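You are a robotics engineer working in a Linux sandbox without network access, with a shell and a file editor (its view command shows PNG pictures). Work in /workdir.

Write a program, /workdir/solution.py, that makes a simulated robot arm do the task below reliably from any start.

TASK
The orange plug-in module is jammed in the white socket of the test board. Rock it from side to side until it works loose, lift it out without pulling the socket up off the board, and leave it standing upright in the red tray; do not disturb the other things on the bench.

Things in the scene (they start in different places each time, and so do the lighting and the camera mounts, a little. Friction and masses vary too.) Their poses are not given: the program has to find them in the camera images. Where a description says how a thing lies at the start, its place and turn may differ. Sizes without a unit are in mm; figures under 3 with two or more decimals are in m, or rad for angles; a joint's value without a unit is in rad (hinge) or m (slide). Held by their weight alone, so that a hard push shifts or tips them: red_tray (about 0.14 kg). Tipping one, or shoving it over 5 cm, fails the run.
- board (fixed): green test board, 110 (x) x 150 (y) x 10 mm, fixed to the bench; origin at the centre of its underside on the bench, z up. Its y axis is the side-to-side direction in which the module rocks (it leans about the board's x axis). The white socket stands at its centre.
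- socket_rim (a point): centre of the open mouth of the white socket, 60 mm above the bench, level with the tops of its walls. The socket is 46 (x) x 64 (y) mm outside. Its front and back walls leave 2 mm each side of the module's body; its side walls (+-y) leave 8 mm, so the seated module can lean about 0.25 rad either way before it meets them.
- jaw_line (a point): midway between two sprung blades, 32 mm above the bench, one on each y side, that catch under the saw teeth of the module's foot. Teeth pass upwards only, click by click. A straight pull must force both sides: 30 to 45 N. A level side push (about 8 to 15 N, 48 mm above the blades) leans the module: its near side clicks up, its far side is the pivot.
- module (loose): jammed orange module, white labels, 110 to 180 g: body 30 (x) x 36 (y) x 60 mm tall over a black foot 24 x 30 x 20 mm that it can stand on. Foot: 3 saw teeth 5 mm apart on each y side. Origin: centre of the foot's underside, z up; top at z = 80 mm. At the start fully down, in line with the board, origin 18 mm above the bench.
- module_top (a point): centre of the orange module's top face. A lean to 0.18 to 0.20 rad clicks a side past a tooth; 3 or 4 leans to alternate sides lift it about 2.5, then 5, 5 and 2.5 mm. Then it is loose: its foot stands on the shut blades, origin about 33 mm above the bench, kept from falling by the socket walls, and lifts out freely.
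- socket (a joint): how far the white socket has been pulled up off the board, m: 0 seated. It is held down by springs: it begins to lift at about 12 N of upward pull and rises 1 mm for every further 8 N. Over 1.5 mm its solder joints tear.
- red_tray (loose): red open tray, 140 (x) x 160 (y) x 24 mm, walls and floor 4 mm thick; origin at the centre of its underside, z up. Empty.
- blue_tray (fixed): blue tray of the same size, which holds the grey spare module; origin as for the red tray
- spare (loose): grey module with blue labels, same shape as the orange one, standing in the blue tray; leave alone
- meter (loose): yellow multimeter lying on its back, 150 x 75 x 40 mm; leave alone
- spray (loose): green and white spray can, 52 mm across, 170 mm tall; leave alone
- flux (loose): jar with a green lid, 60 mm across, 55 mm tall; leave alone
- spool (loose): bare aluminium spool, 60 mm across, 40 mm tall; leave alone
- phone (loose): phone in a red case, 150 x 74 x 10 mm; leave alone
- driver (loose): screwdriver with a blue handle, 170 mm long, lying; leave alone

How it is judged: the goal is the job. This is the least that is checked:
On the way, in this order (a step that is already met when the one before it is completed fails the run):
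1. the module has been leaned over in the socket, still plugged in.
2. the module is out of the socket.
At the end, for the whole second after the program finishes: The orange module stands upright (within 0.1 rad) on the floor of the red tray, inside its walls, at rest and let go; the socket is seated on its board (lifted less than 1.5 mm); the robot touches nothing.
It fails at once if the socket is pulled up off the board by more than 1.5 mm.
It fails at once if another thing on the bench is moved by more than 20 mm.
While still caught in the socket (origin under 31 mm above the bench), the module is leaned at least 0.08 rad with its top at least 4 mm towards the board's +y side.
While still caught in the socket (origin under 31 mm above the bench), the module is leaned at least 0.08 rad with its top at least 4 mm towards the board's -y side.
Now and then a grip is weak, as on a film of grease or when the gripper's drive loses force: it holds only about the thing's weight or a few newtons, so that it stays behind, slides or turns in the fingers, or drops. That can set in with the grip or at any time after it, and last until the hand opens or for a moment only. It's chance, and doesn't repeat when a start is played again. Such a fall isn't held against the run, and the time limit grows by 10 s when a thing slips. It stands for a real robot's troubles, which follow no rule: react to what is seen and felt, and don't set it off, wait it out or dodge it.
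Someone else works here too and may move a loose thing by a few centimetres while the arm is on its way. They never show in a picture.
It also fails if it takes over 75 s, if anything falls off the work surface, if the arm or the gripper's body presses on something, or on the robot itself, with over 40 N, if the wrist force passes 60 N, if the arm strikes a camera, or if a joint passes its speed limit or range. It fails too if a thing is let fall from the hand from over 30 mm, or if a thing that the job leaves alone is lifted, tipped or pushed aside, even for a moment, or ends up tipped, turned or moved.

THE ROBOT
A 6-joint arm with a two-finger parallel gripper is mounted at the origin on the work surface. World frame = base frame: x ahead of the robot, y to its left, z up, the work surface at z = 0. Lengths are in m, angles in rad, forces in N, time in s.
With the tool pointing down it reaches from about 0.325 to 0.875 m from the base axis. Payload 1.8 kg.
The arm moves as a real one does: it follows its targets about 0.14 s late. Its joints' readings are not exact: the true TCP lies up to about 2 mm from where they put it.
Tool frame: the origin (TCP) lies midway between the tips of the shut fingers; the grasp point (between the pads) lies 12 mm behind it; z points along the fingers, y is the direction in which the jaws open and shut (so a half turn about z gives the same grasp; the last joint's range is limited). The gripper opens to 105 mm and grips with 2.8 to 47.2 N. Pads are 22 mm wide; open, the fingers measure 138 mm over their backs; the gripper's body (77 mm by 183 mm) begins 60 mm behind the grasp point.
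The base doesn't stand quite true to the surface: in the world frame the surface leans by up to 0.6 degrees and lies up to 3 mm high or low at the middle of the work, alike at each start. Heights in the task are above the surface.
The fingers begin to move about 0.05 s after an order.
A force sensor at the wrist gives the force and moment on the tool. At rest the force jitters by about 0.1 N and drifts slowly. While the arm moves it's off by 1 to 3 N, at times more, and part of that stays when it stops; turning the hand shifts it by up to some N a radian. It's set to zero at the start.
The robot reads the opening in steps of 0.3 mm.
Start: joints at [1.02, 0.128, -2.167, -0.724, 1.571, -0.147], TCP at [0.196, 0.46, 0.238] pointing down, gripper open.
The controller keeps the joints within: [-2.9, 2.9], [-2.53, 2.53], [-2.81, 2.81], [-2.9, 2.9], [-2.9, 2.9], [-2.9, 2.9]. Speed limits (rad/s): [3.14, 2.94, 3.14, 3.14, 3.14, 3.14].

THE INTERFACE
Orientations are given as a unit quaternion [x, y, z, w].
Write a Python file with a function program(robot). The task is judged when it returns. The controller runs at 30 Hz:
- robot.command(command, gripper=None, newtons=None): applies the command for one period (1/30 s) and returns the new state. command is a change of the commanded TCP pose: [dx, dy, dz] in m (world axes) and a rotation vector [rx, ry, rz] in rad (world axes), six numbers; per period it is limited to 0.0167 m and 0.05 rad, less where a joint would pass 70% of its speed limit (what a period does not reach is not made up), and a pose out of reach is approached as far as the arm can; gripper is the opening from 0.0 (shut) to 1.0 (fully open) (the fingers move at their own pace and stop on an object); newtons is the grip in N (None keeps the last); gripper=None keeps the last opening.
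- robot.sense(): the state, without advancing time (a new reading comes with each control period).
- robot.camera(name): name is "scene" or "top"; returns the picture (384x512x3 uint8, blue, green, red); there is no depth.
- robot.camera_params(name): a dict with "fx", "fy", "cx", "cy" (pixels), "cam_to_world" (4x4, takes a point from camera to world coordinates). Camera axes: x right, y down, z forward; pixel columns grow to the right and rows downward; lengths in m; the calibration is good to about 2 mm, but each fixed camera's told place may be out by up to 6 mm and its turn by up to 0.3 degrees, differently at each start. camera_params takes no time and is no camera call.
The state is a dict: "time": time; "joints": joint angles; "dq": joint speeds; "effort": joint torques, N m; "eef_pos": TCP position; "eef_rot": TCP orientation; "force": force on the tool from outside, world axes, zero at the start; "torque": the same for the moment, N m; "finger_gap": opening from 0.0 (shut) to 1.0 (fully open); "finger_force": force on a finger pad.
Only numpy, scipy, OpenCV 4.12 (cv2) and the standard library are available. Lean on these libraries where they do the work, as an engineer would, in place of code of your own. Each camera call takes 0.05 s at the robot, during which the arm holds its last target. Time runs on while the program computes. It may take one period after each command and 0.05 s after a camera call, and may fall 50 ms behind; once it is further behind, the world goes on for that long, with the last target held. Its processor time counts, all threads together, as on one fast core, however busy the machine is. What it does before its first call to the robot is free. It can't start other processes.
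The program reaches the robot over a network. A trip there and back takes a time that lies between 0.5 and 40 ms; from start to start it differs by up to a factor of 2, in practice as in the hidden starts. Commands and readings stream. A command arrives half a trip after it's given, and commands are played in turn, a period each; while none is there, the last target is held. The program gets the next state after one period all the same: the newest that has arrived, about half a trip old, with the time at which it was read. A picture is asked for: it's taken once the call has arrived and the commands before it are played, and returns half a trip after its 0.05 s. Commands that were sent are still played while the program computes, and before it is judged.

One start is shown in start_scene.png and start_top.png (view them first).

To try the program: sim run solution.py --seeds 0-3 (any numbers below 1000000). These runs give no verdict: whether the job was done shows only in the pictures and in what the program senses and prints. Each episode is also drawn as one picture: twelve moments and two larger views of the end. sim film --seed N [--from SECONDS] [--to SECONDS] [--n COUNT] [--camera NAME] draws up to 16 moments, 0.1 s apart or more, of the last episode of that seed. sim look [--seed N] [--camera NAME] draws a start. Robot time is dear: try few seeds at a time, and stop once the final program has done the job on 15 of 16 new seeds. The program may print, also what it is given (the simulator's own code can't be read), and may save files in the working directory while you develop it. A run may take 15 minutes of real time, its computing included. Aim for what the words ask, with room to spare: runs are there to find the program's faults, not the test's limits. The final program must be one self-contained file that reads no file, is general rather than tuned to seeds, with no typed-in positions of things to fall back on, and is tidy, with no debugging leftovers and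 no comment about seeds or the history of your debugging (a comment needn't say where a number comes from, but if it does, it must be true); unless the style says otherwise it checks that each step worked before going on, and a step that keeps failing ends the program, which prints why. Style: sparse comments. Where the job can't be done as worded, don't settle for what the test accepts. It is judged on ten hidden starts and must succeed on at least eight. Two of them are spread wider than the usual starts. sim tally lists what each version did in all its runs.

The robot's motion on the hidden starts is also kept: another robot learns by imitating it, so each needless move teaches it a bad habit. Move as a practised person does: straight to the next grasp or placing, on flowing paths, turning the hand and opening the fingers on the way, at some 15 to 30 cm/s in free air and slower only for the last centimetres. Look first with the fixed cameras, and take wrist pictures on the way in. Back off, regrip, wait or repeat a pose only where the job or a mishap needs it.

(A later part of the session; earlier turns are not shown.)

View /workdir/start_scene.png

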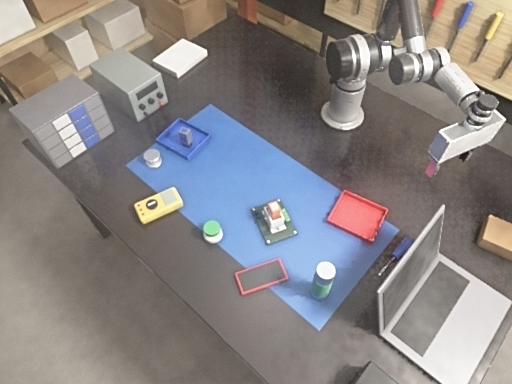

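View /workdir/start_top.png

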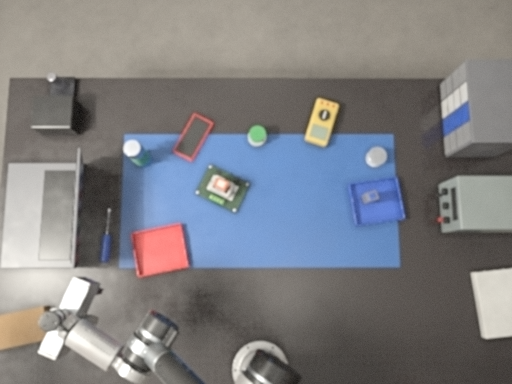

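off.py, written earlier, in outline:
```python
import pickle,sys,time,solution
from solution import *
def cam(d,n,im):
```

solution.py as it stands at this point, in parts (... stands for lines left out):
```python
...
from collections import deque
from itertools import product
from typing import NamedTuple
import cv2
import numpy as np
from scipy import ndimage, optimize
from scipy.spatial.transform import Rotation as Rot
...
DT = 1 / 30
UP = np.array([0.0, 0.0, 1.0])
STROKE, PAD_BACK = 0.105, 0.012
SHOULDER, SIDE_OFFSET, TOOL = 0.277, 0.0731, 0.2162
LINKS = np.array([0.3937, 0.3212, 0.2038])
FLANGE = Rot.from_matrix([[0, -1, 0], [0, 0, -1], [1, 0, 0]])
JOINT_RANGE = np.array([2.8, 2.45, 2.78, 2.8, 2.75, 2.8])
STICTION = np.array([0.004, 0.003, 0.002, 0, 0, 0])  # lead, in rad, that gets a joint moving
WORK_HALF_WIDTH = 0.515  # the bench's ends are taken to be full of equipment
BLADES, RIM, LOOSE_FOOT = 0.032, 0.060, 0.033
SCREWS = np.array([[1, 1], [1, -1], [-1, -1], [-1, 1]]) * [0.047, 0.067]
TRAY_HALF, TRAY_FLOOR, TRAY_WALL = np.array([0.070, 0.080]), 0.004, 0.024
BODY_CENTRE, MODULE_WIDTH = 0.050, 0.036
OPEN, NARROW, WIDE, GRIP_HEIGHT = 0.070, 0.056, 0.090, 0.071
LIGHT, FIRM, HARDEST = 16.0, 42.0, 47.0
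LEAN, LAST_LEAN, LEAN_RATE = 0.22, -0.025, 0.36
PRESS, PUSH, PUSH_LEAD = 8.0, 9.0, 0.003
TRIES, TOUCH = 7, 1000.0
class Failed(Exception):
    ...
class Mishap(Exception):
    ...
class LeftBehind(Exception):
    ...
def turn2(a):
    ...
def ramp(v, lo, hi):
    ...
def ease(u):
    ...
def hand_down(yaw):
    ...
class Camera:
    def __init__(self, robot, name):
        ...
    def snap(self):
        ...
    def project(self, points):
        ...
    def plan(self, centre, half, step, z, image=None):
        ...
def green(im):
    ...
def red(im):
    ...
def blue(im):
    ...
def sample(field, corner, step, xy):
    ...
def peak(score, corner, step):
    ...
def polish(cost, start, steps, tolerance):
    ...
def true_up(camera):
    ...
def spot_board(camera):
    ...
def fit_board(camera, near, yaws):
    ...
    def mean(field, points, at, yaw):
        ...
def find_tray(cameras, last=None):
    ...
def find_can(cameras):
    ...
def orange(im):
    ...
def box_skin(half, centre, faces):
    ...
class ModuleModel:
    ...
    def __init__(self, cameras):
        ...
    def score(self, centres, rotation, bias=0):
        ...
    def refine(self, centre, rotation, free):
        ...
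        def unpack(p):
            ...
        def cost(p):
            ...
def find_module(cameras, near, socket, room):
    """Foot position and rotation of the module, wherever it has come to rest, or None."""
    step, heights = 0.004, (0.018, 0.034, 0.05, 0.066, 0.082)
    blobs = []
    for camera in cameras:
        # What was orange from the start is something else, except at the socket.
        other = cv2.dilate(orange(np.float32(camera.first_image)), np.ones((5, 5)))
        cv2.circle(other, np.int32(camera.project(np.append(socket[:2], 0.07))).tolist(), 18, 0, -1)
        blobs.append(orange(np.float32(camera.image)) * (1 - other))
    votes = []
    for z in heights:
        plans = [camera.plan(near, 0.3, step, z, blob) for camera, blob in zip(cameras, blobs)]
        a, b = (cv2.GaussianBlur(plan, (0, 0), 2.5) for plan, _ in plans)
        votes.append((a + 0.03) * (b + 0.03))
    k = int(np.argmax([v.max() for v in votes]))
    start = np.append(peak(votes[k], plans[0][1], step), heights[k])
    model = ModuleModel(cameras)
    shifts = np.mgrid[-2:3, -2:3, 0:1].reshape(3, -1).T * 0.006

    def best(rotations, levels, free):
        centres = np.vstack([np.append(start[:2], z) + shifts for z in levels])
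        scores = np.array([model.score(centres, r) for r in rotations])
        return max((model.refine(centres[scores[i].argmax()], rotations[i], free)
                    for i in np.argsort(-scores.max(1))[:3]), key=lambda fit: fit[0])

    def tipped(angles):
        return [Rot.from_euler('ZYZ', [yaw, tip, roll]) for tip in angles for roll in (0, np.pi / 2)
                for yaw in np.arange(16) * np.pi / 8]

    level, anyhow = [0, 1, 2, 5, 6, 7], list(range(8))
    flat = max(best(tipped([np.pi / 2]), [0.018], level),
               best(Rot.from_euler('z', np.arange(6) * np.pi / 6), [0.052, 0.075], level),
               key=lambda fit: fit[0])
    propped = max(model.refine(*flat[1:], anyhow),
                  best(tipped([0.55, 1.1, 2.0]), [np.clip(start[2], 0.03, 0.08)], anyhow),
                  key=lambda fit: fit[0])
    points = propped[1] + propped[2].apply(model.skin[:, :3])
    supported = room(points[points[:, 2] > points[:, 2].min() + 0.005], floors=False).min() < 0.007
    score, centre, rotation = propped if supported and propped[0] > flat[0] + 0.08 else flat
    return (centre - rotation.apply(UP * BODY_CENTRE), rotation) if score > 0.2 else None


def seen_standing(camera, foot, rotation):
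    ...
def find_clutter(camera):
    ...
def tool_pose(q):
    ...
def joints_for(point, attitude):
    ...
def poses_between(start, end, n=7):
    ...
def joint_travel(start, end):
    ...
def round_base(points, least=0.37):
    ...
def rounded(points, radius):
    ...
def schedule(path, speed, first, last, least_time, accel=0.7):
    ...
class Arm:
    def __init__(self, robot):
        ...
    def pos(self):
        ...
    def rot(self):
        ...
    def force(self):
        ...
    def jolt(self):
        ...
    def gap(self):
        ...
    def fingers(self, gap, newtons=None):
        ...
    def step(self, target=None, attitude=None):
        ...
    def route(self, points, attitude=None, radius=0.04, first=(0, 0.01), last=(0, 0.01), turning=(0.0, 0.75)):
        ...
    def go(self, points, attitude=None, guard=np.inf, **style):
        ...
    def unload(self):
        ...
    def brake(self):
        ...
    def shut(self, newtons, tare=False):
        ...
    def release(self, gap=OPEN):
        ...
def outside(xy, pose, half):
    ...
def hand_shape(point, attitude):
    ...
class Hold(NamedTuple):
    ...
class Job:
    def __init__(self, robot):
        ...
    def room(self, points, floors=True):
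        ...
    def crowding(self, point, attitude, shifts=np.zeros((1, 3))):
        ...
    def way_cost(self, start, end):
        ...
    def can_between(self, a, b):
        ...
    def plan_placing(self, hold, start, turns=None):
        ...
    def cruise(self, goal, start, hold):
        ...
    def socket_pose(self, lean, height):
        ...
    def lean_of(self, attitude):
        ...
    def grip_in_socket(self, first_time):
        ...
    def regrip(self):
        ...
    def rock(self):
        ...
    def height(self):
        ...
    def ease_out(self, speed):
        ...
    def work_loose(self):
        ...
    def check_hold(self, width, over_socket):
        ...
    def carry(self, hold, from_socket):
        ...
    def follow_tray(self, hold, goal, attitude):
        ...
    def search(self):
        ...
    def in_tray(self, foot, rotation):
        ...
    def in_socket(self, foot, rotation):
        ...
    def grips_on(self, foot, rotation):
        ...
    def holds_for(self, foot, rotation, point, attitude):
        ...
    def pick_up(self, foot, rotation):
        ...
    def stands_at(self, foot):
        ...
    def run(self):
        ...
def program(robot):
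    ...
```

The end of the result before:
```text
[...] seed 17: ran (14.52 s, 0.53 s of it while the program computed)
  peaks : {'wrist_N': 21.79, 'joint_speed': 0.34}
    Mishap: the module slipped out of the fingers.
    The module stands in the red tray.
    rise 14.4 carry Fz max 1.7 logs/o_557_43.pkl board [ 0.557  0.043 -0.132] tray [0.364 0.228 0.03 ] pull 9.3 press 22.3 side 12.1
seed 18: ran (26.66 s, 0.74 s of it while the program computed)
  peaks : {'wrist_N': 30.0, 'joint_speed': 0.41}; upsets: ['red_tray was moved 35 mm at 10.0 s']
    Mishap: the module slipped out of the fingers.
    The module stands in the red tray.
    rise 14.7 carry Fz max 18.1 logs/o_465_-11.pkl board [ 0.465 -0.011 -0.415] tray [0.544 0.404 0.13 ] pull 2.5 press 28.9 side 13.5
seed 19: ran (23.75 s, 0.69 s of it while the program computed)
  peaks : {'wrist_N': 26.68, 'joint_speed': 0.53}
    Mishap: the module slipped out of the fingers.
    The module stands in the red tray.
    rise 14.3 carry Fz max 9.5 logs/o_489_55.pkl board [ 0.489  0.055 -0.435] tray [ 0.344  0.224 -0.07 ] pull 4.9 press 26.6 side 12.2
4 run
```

```bash
cd /workdir; python3 off.py logs/o_* | grep search; cp z2.png z3.png; cat > ex4.py <<'E'
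from off import *
d=pickle.load(open('logs/n_530_55.pkl','rb'));I=d['I']
k=[i for i,x in enumerate(I) if x[2]=='search' and abs(x[1]-44.5)<.3][0]
cs=[cam(d,'top',I[k][3]),cam(d,'scene',I[k+1][3])];m=ModuleModel(cs)
lv=[0,1,2,5,6,7]
for a in (0,.8,1.6,2.4): s,c,r=m.refine(np.array([.365,.305,.054]),Rot.from_euler('z',a),lv);print(s,c)
print(m.refine(np.array([.342,.302,.022]),Rot.from_euler('ZY',[.55,1.57]),lv)[:2])
o=[]
for c,mp in zip(cs,m.maps):
    u=tuple(map(float,c.project(np.array([.36,.3,.04]))))
    o.append(np.hstack([cv2.getRectSubPix(c.image,(60,60),u),cv2.getRectSubPix(c.first_image,(60,60),u)]+[cv2.cvtColor(np.uint8(np.clip(cv2.getRectSubPix(l,(60,60),u)+.4,0,1)*255),cv2.COLOR_GRAY2BGR) for l in mp]))
cv2.imwrite('z1.png',cv2.resize(np.vstack(o),None,fx=5,fy=5,interpolation=0))
E
python3 ex4.py
```

View /workdir/z1.png

View /workdir/z3.png

```text
logs/o_465_-11.pkl search 12.7 (array([0.602, 0.265, 0.021]), array([0.687, 0.726, 0.   ])) 0.41s
logs/o_489_55.pkl search 11.8 (array([0.356, 0.191, 0.014]), array([-0.877,  0.288,  0.384])) 0.35s
logs/o_514_-106.pkl search 13.4 (array([0.395, 0.356, 0.021]), array([-0.591,  0.801,  0.094])) 0.35s
logs/o_514_-106.pkl search 27.8 (array([0.416, 0.438, 0.018]), array([-0.434, -0.901,  0.   ])) 0.37s
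logs/o_514_-106.pkl search 42.4 (array([0.403, 0.4  , 0.005]), array([0., 0., 1.])) 0.38s
logs/o_530_55.pkl search 11.9 (array([0.402, 0.193, 0.018]), array([-0.974, -0.225,  0.   ])) 0.36s
logs/o_530_55.pkl search 23.1 (array([0.38 , 0.341, 0.019]), array([-0.339, -0.941,  0.   ])) 0.35s
logs/o_530_55.pkl search 30.0 (array([0.38 , 0.341, 0.019]), array([-0.343, -0.939,  0.   ])) 0.36s
logs/o_530_55.pkl search 45.2 (array([0.399, 0.308, 0.006]), array([0., 0., 1.])) 0.38s
logs/o_557_43.pkl search 12.7 (array([0.366, 0.231, 0.007]), array([0., 0., 1.])) 0.36s
0.7289536592350252 [0.365 0.309 0.056]
0.7797493248863362 [0.365 0.309 0.057]
0.7837786383877864 [0.364 0.309 0.057]
0.748717594688958 [0.363 0.308 0.055]
(np.float64(0.7983984639059966), array([0.342, 0.302, 0.022]))
Traceback (most recent call last):
  File "/workdir/ex4.py", line 11, in <module>
    o.append(np.hstack([cv2.getRectSubPix(c.image,(60,60),u),cv2.getRectSubPix(c.first_image,(60,60),u)]+[cv2.cvtColor(np.uint8(np.clip(cv2.getRectSubPix(l,(60,60),u)+.4,0,1)*255),cv2.COLOR_GRAY2BGR) for l in mp]))
                                                                                                                                        ~~~~~~~~~~~~~~~~~^^^^^^^^^^^^^
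cv2.error: OpenCV(4.12.0) /io/opencv/modules/imgproc/src/samplers.cpp:420: error: (-210:Unsupported format or combination of formats) Unsupported combination of input and output formats in function 'getRectSubPix'
```

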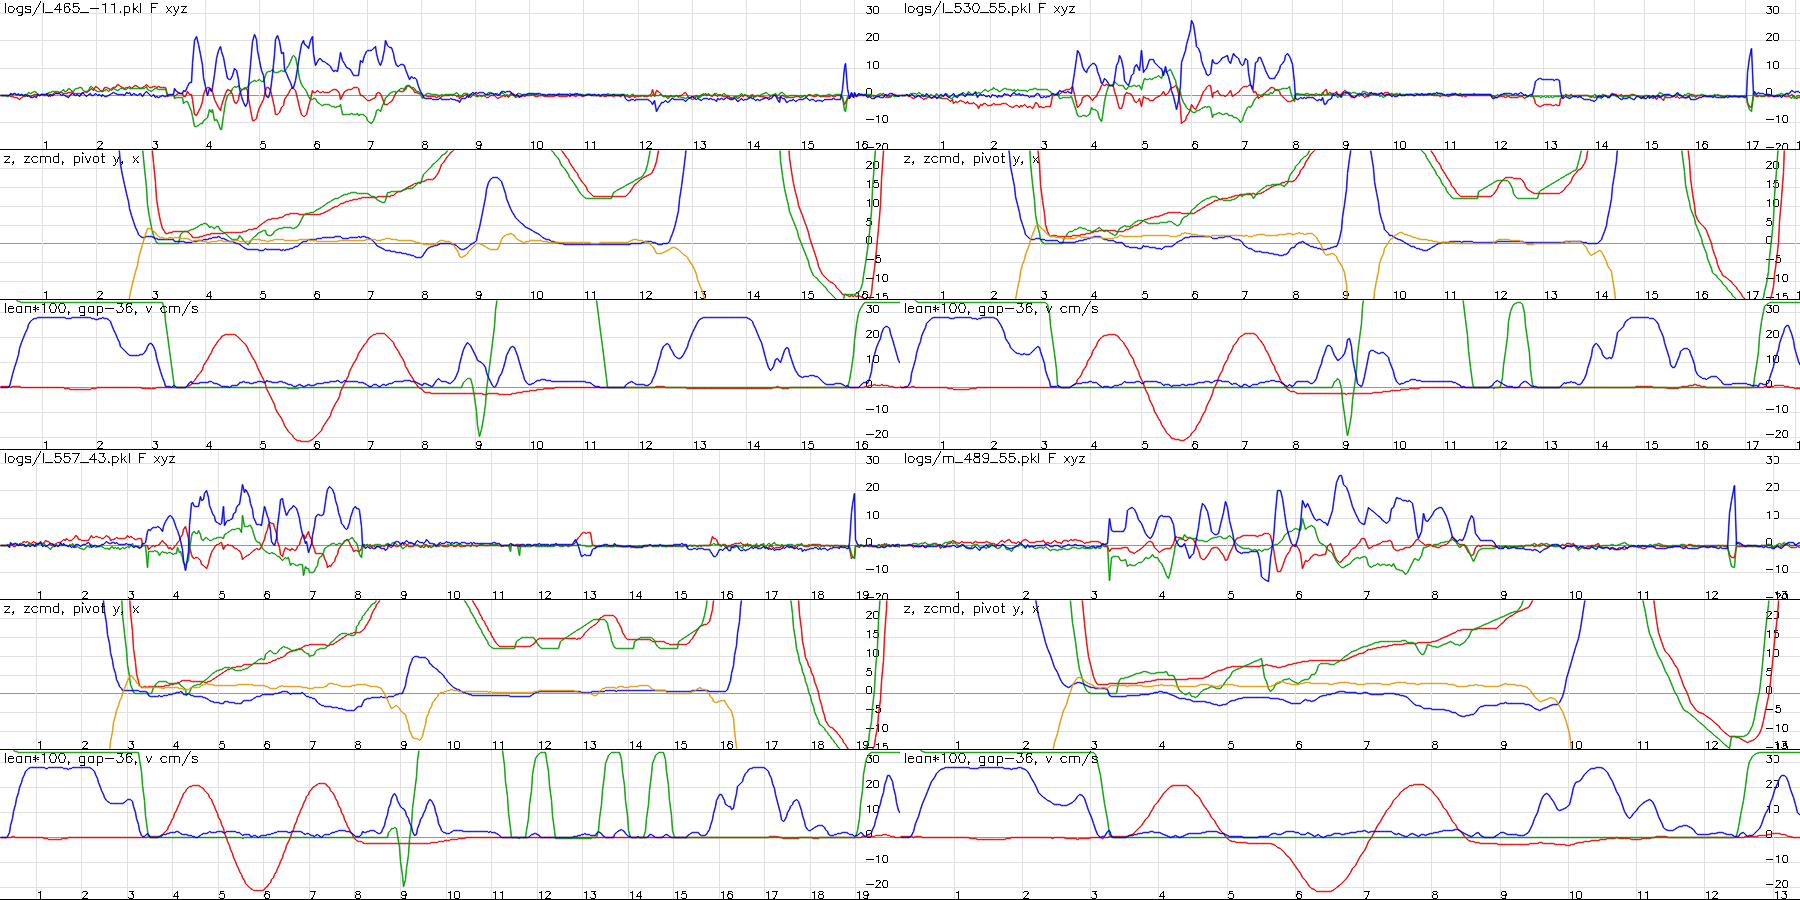

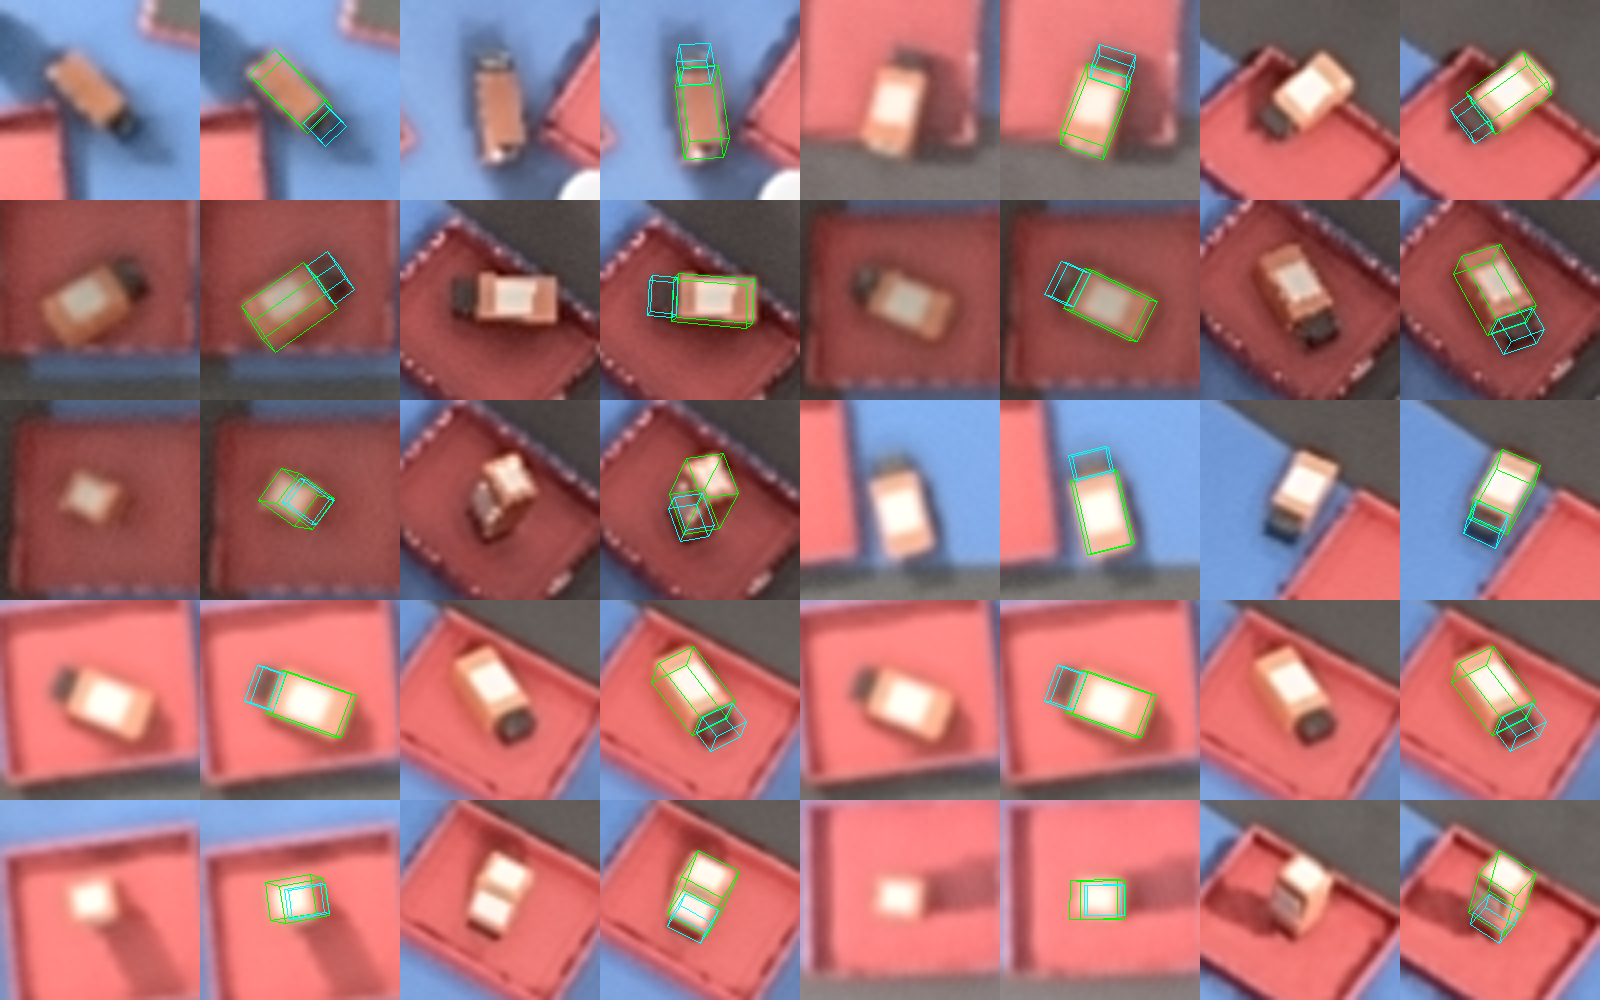

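```bash
cd /workdir; python3 - <<'E'
s=open('solution.py').read()
i=s.index("    flat = max(best(");j=s.index("    propped = max(")
s=s[:i]+'''    lying = best(tipped([np.pi / 2]), [0.018], level)
    score, *standing = best(Rot.from_euler('z', np.arange(6) * np.pi / 6), [0.052, 0.075], level)
    # The shadow of a standing module can pass for the foot of a lying one, hence the margin.
    flat = max(lying, (score + 0.15, *standing), key=lambda fit: fit[0])
'''+s[j:]
open('solution.py','w').write(s)
E
python3 off.py logs/n_530* logs/o_* logs/f_530* logs/d_533* logs/f_639* logs/e_514*| grep search | cut -c1-110; awk 'length>120' solution.py; sed -n 300,560p solution.py
```

```bash
cd /workdir; sim run solution.py --seeds 100-107 | sed 's/(forces smoothed.*limit)//' | grep -v printed:
```

```text
logs/n_530_55.pkl search 11.8 (array([0.4  , 0.166, 0.021]), array([-0.96 ,  0.281,  0.   ])) 0.39s
logs/n_530_55.pkl search 23.8 (array([0.381, 0.341, 0.02 ]), array([-0.389, -0.921,  0.   ])) 0.36s
logs/n_530_55.pkl search 30.6 (array([0.381, 0.341, 0.02 ]), array([-0.387, -0.922,  0.   ])) 0.34s
logs/n_530_55.pkl search 44.5 (array([0.365, 0.309, 0.007]), array([0., 0., 1.])) 0.40s
logs/n_530_55.pkl search 58.1 (array([0.389, 0.277, 0.019]), array([-0.332,  0.943,  0.   ])) 0.37s
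logs/o_465_-11.pkl search 12.7 (array([0.602, 0.265, 0.021]), array([0.687, 0.726, 0.   ])) 0.40s
logs/o_489_55.pkl search 11.8 (array([0.356, 0.191, 0.014]), array([-0.877,  0.288,  0.384])) 0.35s
logs/o_514_-106.pkl search 13.4 (array([0.395, 0.356, 0.021]), array([-0.591,  0.801,  0.094])) 0.35s
logs/o_514_-106.pkl search 27.8 (array([0.416, 0.438, 0.018]), array([-0.434, -0.901,  0.   ])) 0.39s
logs/o_514_-106.pkl search 42.4 (array([0.403, 0.4  , 0.005]), array([0., 0., 1.])) 0.39s
logs/o_530_55.pkl search 11.9 (array([0.402, 0.193, 0.018]), array([-0.974, -0.225,  0.   ])) 0.37s
logs/o_530_55.pkl search 23.1 (array([0.38 , 0.341, 0.019]), array([-0.339, -0.941,  0.   ])) 0.37s
logs/o_530_55.pkl search 30.0 (array([0.38 , 0.341, 0.019]), array([-0.343, -0.939,  0.   ])) 0.38s
logs/o_530_55.pkl search 45.2 (array([0.399, 0.308, 0.006]), array([0., 0., 1.])) 0.39s
logs/o_557_43.pkl search 12.7 (array([0.366, 0.231, 0.007]), array([0., 0., 1.])) 0.40s
logs/f_530_55.pkl search 12.8 (array([0.424, 0.206, 0.046]), array([-0.256,  0.925, -0.281])) 0.36s
logs/f_530_55.pkl search 26.5 (array([0.371, 0.298, 0.022]), array([-0.464,  0.886,  0.   ])) 0.37s
logs/f_530_55.pkl search 37.8 (array([0.37 , 0.297, 0.022]), array([-0.346,  0.938,  0.   ])) 0.36s
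logs/f_530_55.pkl search 49.1 (array([0.378, 0.298, 0.021]), array([-0.263,  0.965,  0.   ])) 0.38s
logs/d_533_-13.pkl search 12.9 (array([0.557, 0.232, 0.015]), array([ 0.847, -0.241,  0.474])) 0.37s
logs/f_639_81.pkl search 12.8 (array([0.548, 0.347, 0.021]), array([-0.008,  1.   , -0.   ])) 0.39s
logs/e_514_-106.pkl search 13.4 (array([0.425, 0.368, 0.019]), array([0.294, 0.956, 0.   ])) 0.39s
logs/e_514_-106.pkl search 21.2 (array([0.424, 0.368, 0.019]), array([0.301, 0.954, 0.   ])) 0.39s
logs/e_514_-106.pkl search 28.3 (array([0.425, 0.368, 0.019]), array([0.291, 0.957, 0.   ])) 0.42s
logs/e_514_-106.pkl search 35.7 (array([0.426, 0.368, 0.019]), array([0.26 , 0.966, 0.   ])) 0.41s
logs/e_514_-106.pkl search 50.8 (array([0.385, 0.442, 0.022]), array([ 0.34, -0.94,  0.  ])) 0.37s
logs/e_514_-106.pkl search 59.5 (array([0.39 , 0.442, 0.021]), array([ 0.287, -0.958,  0.   ])) 0.39s
    shifts = np.mgrid[-2:3, -2:3, 0:1].reshape(3, -1).T * 0.006

    def best(rotations, levels, free):
        centres = np.vstack([np.append(start[:2], z) + shifts for z in levels])
        scores = np.array([model.score(centres, r) for r in rotations])
        return max((model.refine(centres[scores[i].argmax()], rotations[i], free)
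                    for i in np.argsort(-scores.max(1))[:3]), key=lambda fit: fit[0])

    def tipped(angles):
        return [Rot.from_euler('ZYZ', [yaw, tip, roll]) for tip in angles for roll in (0, np.pi / 2)
                for yaw in np.arange(16) * np.pi / 8]

    level, anyhow = [0, 1, 2, 5, 6, 7], list(range(8))
    lying = best(tipped([np.pi / 2]), [0.018], level)
    score, *standing = best(Rot.from_euler('z', np.arange(6) * np.pi / 6), [0.052, 0.075], level)
    # The shadow of a standing module can pass for the foot of a lying one, hence the margin.
    flat = max(lying, (score + 0.15, *standing), key=lambda fit: fit[0])
    propped = max(model.refine(*flat[1:], anyhow),
                  best(tipped([0.55, 1.1, 2.0]), [np.clip(start[2], 0.03, 0.08)], anyhow),
                  key=lambda fit: fit[0])
    points = propped[1] + propped[2].apply(model.skin[:, :3])
    supported = room(points[points[:, 2] > points[:, 2].min() + 0.005], floors=False).min() < 0.007
    score, centre, rotation = propped if supported and propped[0] > flat[0] + 0.08 else flat
    return (centre - rotation.apply(UP * BODY_CENTRE), rotation) if score > 0.2 else None


def seen_standing(camera, foot, rotation):
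    """Whether one picture shows the module upright about where it was let go."""
    model = ModuleModel([camera])
    standing, centre, _ = max((model.refine(foot + UP * BODY_CENTRE, rotation * Rot.from_euler('z', turn), [0, 1])
                               for turn in (0, np.pi / 2)), key=lambda fit: fit[0])
    around = np.append(foot[:2], 0.02) + np.mgrid[-7:8, -7:8, 0:1].reshape(3, -1).T * 0.009
    lying = max(model.score(around, Rot.from_euler('ZY', [yaw, np.pi / 2])).max() for yaw in np.arange(12) * np.pi / 6)
    return standing > max(0.3, 0.75 * lying) and np.linalg.norm((centre - foot)[:2]) < 0.02


def find_clutter(camera):
    """Distance on the bench to the nearest bright or green thing, as a function of x, y."""
    step = 0.005
    plan, corner = camera.plan((0.55, 0), 0.6, step, 0.03)
    things = (green(plan) > 0.5) | ((plan[..., 1] > 150) & (blue(plan) < 0.2) & (red(plan) < 0.2))
    things = ndimage.binary_opening(things, np.ones((3, 3)))
    distance = ndimage.distance_transform_edt(~things) * step
    return lambda xy: ndimage.map_coordinates(distance, np.moveaxis((xy - corner) / step, -1, 0), order=1,
                                              mode='nearest')


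# ---------------------------------------------------------------- motion

def tool_pose(q):
    shoulder = Rot.from_euler('z', q[0])
    pitch = np.cumsum([q[1], -q[2], q[3]])
    wrist = shoulder * Rot.from_euler('YZ', [pitch[2], q[4]])
    reach = [LINKS @ np.sin(pitch), SIDE_OFFSET, SHOULDER + LINKS @ np.cos(pitch)]
    attitude = wrist * Rot.from_euler('y', -q[5]) * FLANGE
    return shoulder.apply(reach) + attitude.apply(UP * TOOL), attitude


def joints_for(point, attitude):
    """Joint angles, elbow up, for a tool pose; NaN where it is out of reach."""
    x, y, z = point - attitude.apply(UP * TOOL)
    with np.errstate(invalid='ignore'):
        q1 = np.arctan2(y, x) - np.arcsin(SIDE_OFFSET / np.hypot(x, y))
        if np.isnan(q1):
            return np.full(6, np.nan)
        pitch, q5, q6 = (Rot.from_euler('z', -q1) * attitude * FLANGE.inv()).as_euler('YZY')
        r = x * np.cos(q1) + y * np.sin(q1) - LINKS[2] * np.sin(pitch)
        h = z - SHOULDER - LINKS[2] * np.cos(pitch)
        bend = np.arccos((r * r + h * h - LINKS[0] ** 2 - LINKS[1] ** 2) / (2 * LINKS[0] * LINKS[1]))
    q2 = np.arctan2(r, h) - np.arctan2(LINKS[1] * np.sin(bend), LINKS[0] + LINKS[1] * np.cos(bend))
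    return np.array([q1, q2, -bend, pitch - q2 - bend, q5, -q6])


def poses_between(start, end, n=7):
    turn = (end[1] * start[1].inv()).as_rotvec()
    path = rounded(round_base([start[0], end[0]]), 0.04)
    return [(path[round(u * (len(path) - 1))], Rot.from_rotvec(u * turn) * start[1]) for u in np.linspace(0, 1, n)]


def joint_travel(start, end):
    """Largest joint movement on the direct way between two poses; infinite if the arm cannot make it."""
    q = np.array([joints_for(*pose) for pose in poses_between(start, end)])
    moves = np.abs(np.diff(q, axis=0))
    if not (np.all(np.abs(q) < JOINT_RANGE) and q[:, 4].min() > 0.35 and moves.max() < 1):
        return np.inf
    return moves.sum(0).max()


def round_base(points, least=0.37):
    """The polyline, bowed outwards where it would pass closer to the base than the arm can fold."""
    out = [points[0]]
    for a, b in zip(points, points[1:]):
        d = b - a
        u = -(a[:2] @ d[:2]) / (d[:2] @ d[:2] + 1e-12)
        nearest = a + u * d
        radius = np.linalg.norm(nearest[:2])
        if 0.1 < u < 0.9 and radius < least:
            out.append(np.append(nearest[:2] * (least + 0.015) / radius, nearest[2]))
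        out.append(b)
    return out


def rounded(points, radius):
    """Closely spaced points along a polyline with its corners rounded."""
    points = np.array(points)
    out = [points[0]]
    u = np.linspace(0, 1, 30)[:, None]
    for a, b, c in zip(points, points[1:], points[2:]):
        enter, leave = (b + (e - b) * min(0.5, radius / (np.linalg.norm(e - b) + 1e-9)) for e in (a, c))
        out.extend((1 - u) ** 2 * enter + 2 * u * (1 - u) * b + u ** 2 * leave)
    out = np.array(out + [points[-1]])
    s = np.append(0, np.cumsum(np.linalg.norm(np.diff(out, axis=0), axis=1)))
    even = np.linspace(0, s[-1], max(int(s[-1] / 0.001), 4))
    return np.column_stack([np.interp(even, s, axis) for axis in out.T])


def schedule(path, speed, first, last, least_time, accel=0.7):
    """One point of the path for each period; `first` and `last` are (length, speed) of its slow ends."""
    ds = max(np.linalg.norm(path[1] - path[0]), 1e-6)
    s = np.arange(len(path)) * ds
    bend = np.pad(np.linalg.norm(np.diff(path, 2, axis=0), axis=1), 1) / ds ** 2
    limit = np.minimum(speed, np.sqrt(accel / (bend + 1e-6)))
    limit[s <= first[0]] = first[1]
    limit[s >= s[-1] - last[0]] = last[1]
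    v = np.sqrt((limit ** 2 + 2 * accel * np.abs(s[:, None] - s)).min(1))
    t = np.append(0, np.cumsum(2 * ds / (v[1:] + v[:-1])))
    t *= max(1, least_time / t[-1])
    along = np.interp(np.arange(-3, t[-1] / DT + 4) * DT, t, s)
    along = np.convolve(along, np.array([1, 2, 3, 2, 1]) / 9, 'valid')
    return np.column_stack([np.interp(along, s, axis) for axis in path.T])


class Arm:
    def __init__(self, robot):
        self.robot = robot
        self.state = robot.sense()
        self.target, self.attitude = self.pos, self.rot
        self.pace, self.zero = np.zeros(3), np.zeros(3)
        self.felt = deque([self.state['force']], maxlen=12)
        self.opening, self.newtons = None, FIRM
        self.slack = 0  # periods for which the pads have pressed much less than asked

    @property
    def pos(self):
        return np.array(self.state['eef_pos'])

    @property
    def rot(self):
        return Rot.from_quat(self.state['eef_rot'])

    @property
    def force(self):
        return self.state['force'] - self.zero

    @property
    def jolt(self):
        """Force above its recent level, which leaves out the sensor's wandering offset."""
        return self.state['force'] - np.median(self.felt, axis=0)

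    @property
    def gap(self):
        return self.state['finger_gap'] * STROKE

    def fingers(self, gap, newtons=None):
        self.opening, self.newtons = gap / STROKE, newtons or self.newtons

    def step(self, target=None, attitude=None):
        move = np.zeros(3) if target is None else target - self.target
        turn = np.zeros(3) if attitude is None else (attitude * self.attitude.inv()).as_rotvec()
        move = move * min(1, 0.015 / (np.linalg.norm(move) + 1e-12))
        turn = turn * min(1, 0.048 / (np.linalg.norm(turn) + 1e-12))
        self.state = self.robot.command(np.append(move, turn), self.opening, self.newtons)
        self.target, self.attitude, self.pace = self.target + move, Rot.from_rotvec(turn) * self.attitude, move
        self.felt.append(self.state['force'])
        self.slack = self.slack + 1 if self.state['finger_force'] < 0.65 * self.newtons else 0

    def route(self, points, attitude=None, radius=0.04, first=(0, 0.01), last=(0, 0.01), turning=(0.0, 0.75)):
        """Poses, one a period, through the points; the hand turns during the share `turning` of the time."""
        start = self.attitude
        turn = np.zeros(3) if attitude is None else (attitude * start.inv()).as_rotvec()
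        least_time = 1.5 * np.linalg.norm(turn) / 1.3 / (turning[1] - turning[0])
        path = rounded(round_base([self.target, *points]), radius)
        for _ in range(3):
            track = schedule(path, 0.28, first, last, least_time)
            share = ease(ramp(np.arange(1, len(track) + 1) / len(track), *turning))
            attitudes = Rot.from_rotvec(share[:, None] * turn) * start
            joints = np.array([joints_for(*pose) for pose in zip(track[::3], attitudes[::3])])
            rate = np.nan_to_num(np.abs(np.diff(joints, axis=0))).max(initial=0) / (3 * DT)
            if rate < 1.8:
                break
            least_time = len(track) * DT * min(rate / 1.6, 1.5)
        return track, attitudes

    def go(self, points, attitude=None, guard=np.inf, **style):
        """Follow a route; False if a jolt cut it short, of over `guard` newtons near its end."""
        for pose in zip(*self.route(points, attitude, **style)):
            self.step(*pose)
            if np.linalg.norm(self.jolt) > (guard if np.linalg.norm(pose[0] - points[-1]) < 0.06 else 2.5 * guard):
                self.unload()
                return False
        return True

    def unload(self):
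        self.step(self.pos)

    def brake(self):
        pace = self.pace * [1, 1, self.pace[2] > 0]
        for share in (0.75, 0.5, 0.25):
            self.step(self.target + pace * share)

    def shut(self, newtons, tare=False):
        """Shut the fingers, zeroing the force before they touch; True if they hold something module-sized."""
        self.fingers(0, newtons)
        gaps = []
        while len(gaps) < 40 and (len(gaps) < 8 or gaps[-3] - gaps[-1] > 0.0005):
            self.step()
            gaps.append(self.gap)
            if tare and len(gaps) == 4:
                self.zero = np.median(list(self.felt)[-3:], axis=0)
        self.slack = 0
        return 0.026 < self.gap < 0.046

    def release(self, gap=OPEN):
        self.fingers(gap)
        for _ in range(20):
            self.step()
            if self.gap > 0.05:
                return
        raise Failed('the fingers do not open')


# ---------------------------------------------------------------- clearance

def outside(xy, pose, half):
    """Distance by which points lie outside a rectangle at pose (x, y, yaw)."""
    return (np.abs((xy - pose[:2]) @ turn2(pose[2])) - half).max(-1)


def hand_shape(point, attitude):
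    """Points on the parted fingers, the body and the wrist, each with its radius and the room wished for."""
    fingers = [[x, side * (NARROW / 2 + y), z] for x in (-0.009, 0, 0.009) for side in (-1, 1)
               for y, z in ((0, -0.002), (0.005, -0.002), (0.011, -0.002), (0.015, -0.03))]
    body = [[x, y, z] for x in (-0.028, 0.028) for y in np.linspace(-0.092, 0.092, 9) for z in (-0.072, -0.155)]
    body += [[-0.06, y, z] for y in (-0.016, 0.016) for z in (-0.068, -0.1)]
    q = joints_for(point, attitude)
    pitch = q[1] - q[2] + q[3]
    link = LINKS[2] * np.array([np.sin(pitch) * np.cos(q[0]), np.sin(pitch) * np.sin(q[0]), np.cos(pitch)])
    wrist = attitude.apply(UP * -TOOL) - np.linspace(0, 1, 4)[:, None] * link
    counts = [len(fingers), len(body), len(wrist)]
    return (point + np.vstack([attitude.apply(fingers + body), wrist]),
            np.append(np.repeat([0.002, 0], counts[:2]), [0.038, 0.045, 0.045, 0.06]),
            np.repeat([0.004, 0.022, 0.025], counts), len(fingers))


# ---------------------------------------------------------------- the job

class Hold(NamedTuple):
    base: np.ndarray  # point of the module that is to meet the tray's floor, in the tool frame
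    attitude: Rot  # an attitude of the hand for setting it down
    turns: np.ndarray = np.arange(-12, 12) * np.pi / 12  # turns about the vertical allowed from that attitude
    headroom: float = 0.075
```

```text
seed 100: ran (18.88 s, 0.07 s of it while the program computed)
  peaks : {'wrist_N': 25.82, 'joint_speed': 0.28}
    The module is still caught; rocking again.
    The module stands in the red tray.
seed 101: ran (16.24 s, 0.06 s of it while the program computed)
  peaks : {'wrist_N': 25.59, 'joint_speed': 0.36}
    The grip slipped in the socket; taking a new hold.
    The module stands in the red tray.
seed 102: ran (14.72 s, 0.05 s of it while the program computed)
  peaks : {'wrist_N': 21.45, 'joint_speed': 0.2}; upsets: ['red_tray was moved 26 mm at 1.5 s']
    The module stands in the red tray.
seed 103: ran (15.55 s)
  peaks : {'wrist_N': 30.31, 'joint_speed': 0.25}; upsets: ['red_tray was moved 18 mm at 1.1 s']
    The module stands in the red tray.
seed 104: ran (14.29 s, 0.05 s of it while the program computed)
  peaks : {'wrist_N': 30.35, 'joint_speed': 0.22}
    The module stands in the red tray.
seed 105: ran (17.62 s, 0.47 s of it while the program computed)
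  peaks : {'wrist_N': 24.5, 'joint_speed': 0.21}; upsets: ['red_tray was moved 29 mm at 10.6 s']
    The module is not yet seen standing in the tray; looking closer.
    The module stands in the red tray.
seed 106: ran (13.89 s, 0.05 s of it while the program computed)
  peaks : {'wrist_N': 26.12, 'joint_speed': 0.29}
    The module stands in the red tray.
seed 107: ran (14.47 s, 0.06 s of it while the program computed)
  peaks : {'wrist_N': 26.14, 'joint_speed': 0.22}
    The module stands in the red tray.
seed 100 drawn, picture: /workdir/pics/film_82_100.png
seed 101 drawn, picture: /workdir/pics/film_82_101.png
seed 102 drawn, picture: /workdir/pics/film_82_102.png
seed 103 drawn, picture: /workdir/pics/film_82_103.png
seed 104 drawn, picture: /workdir/pics/film_82_104.png
seed 105 drawn, picture: /workdir/pics/film_82_105.png
seed 106 drawn, picture: /workdir/pics/film_82_106.png
seed 107 drawn, picture: /workdir/pics/film_82_107.png
8 run
```

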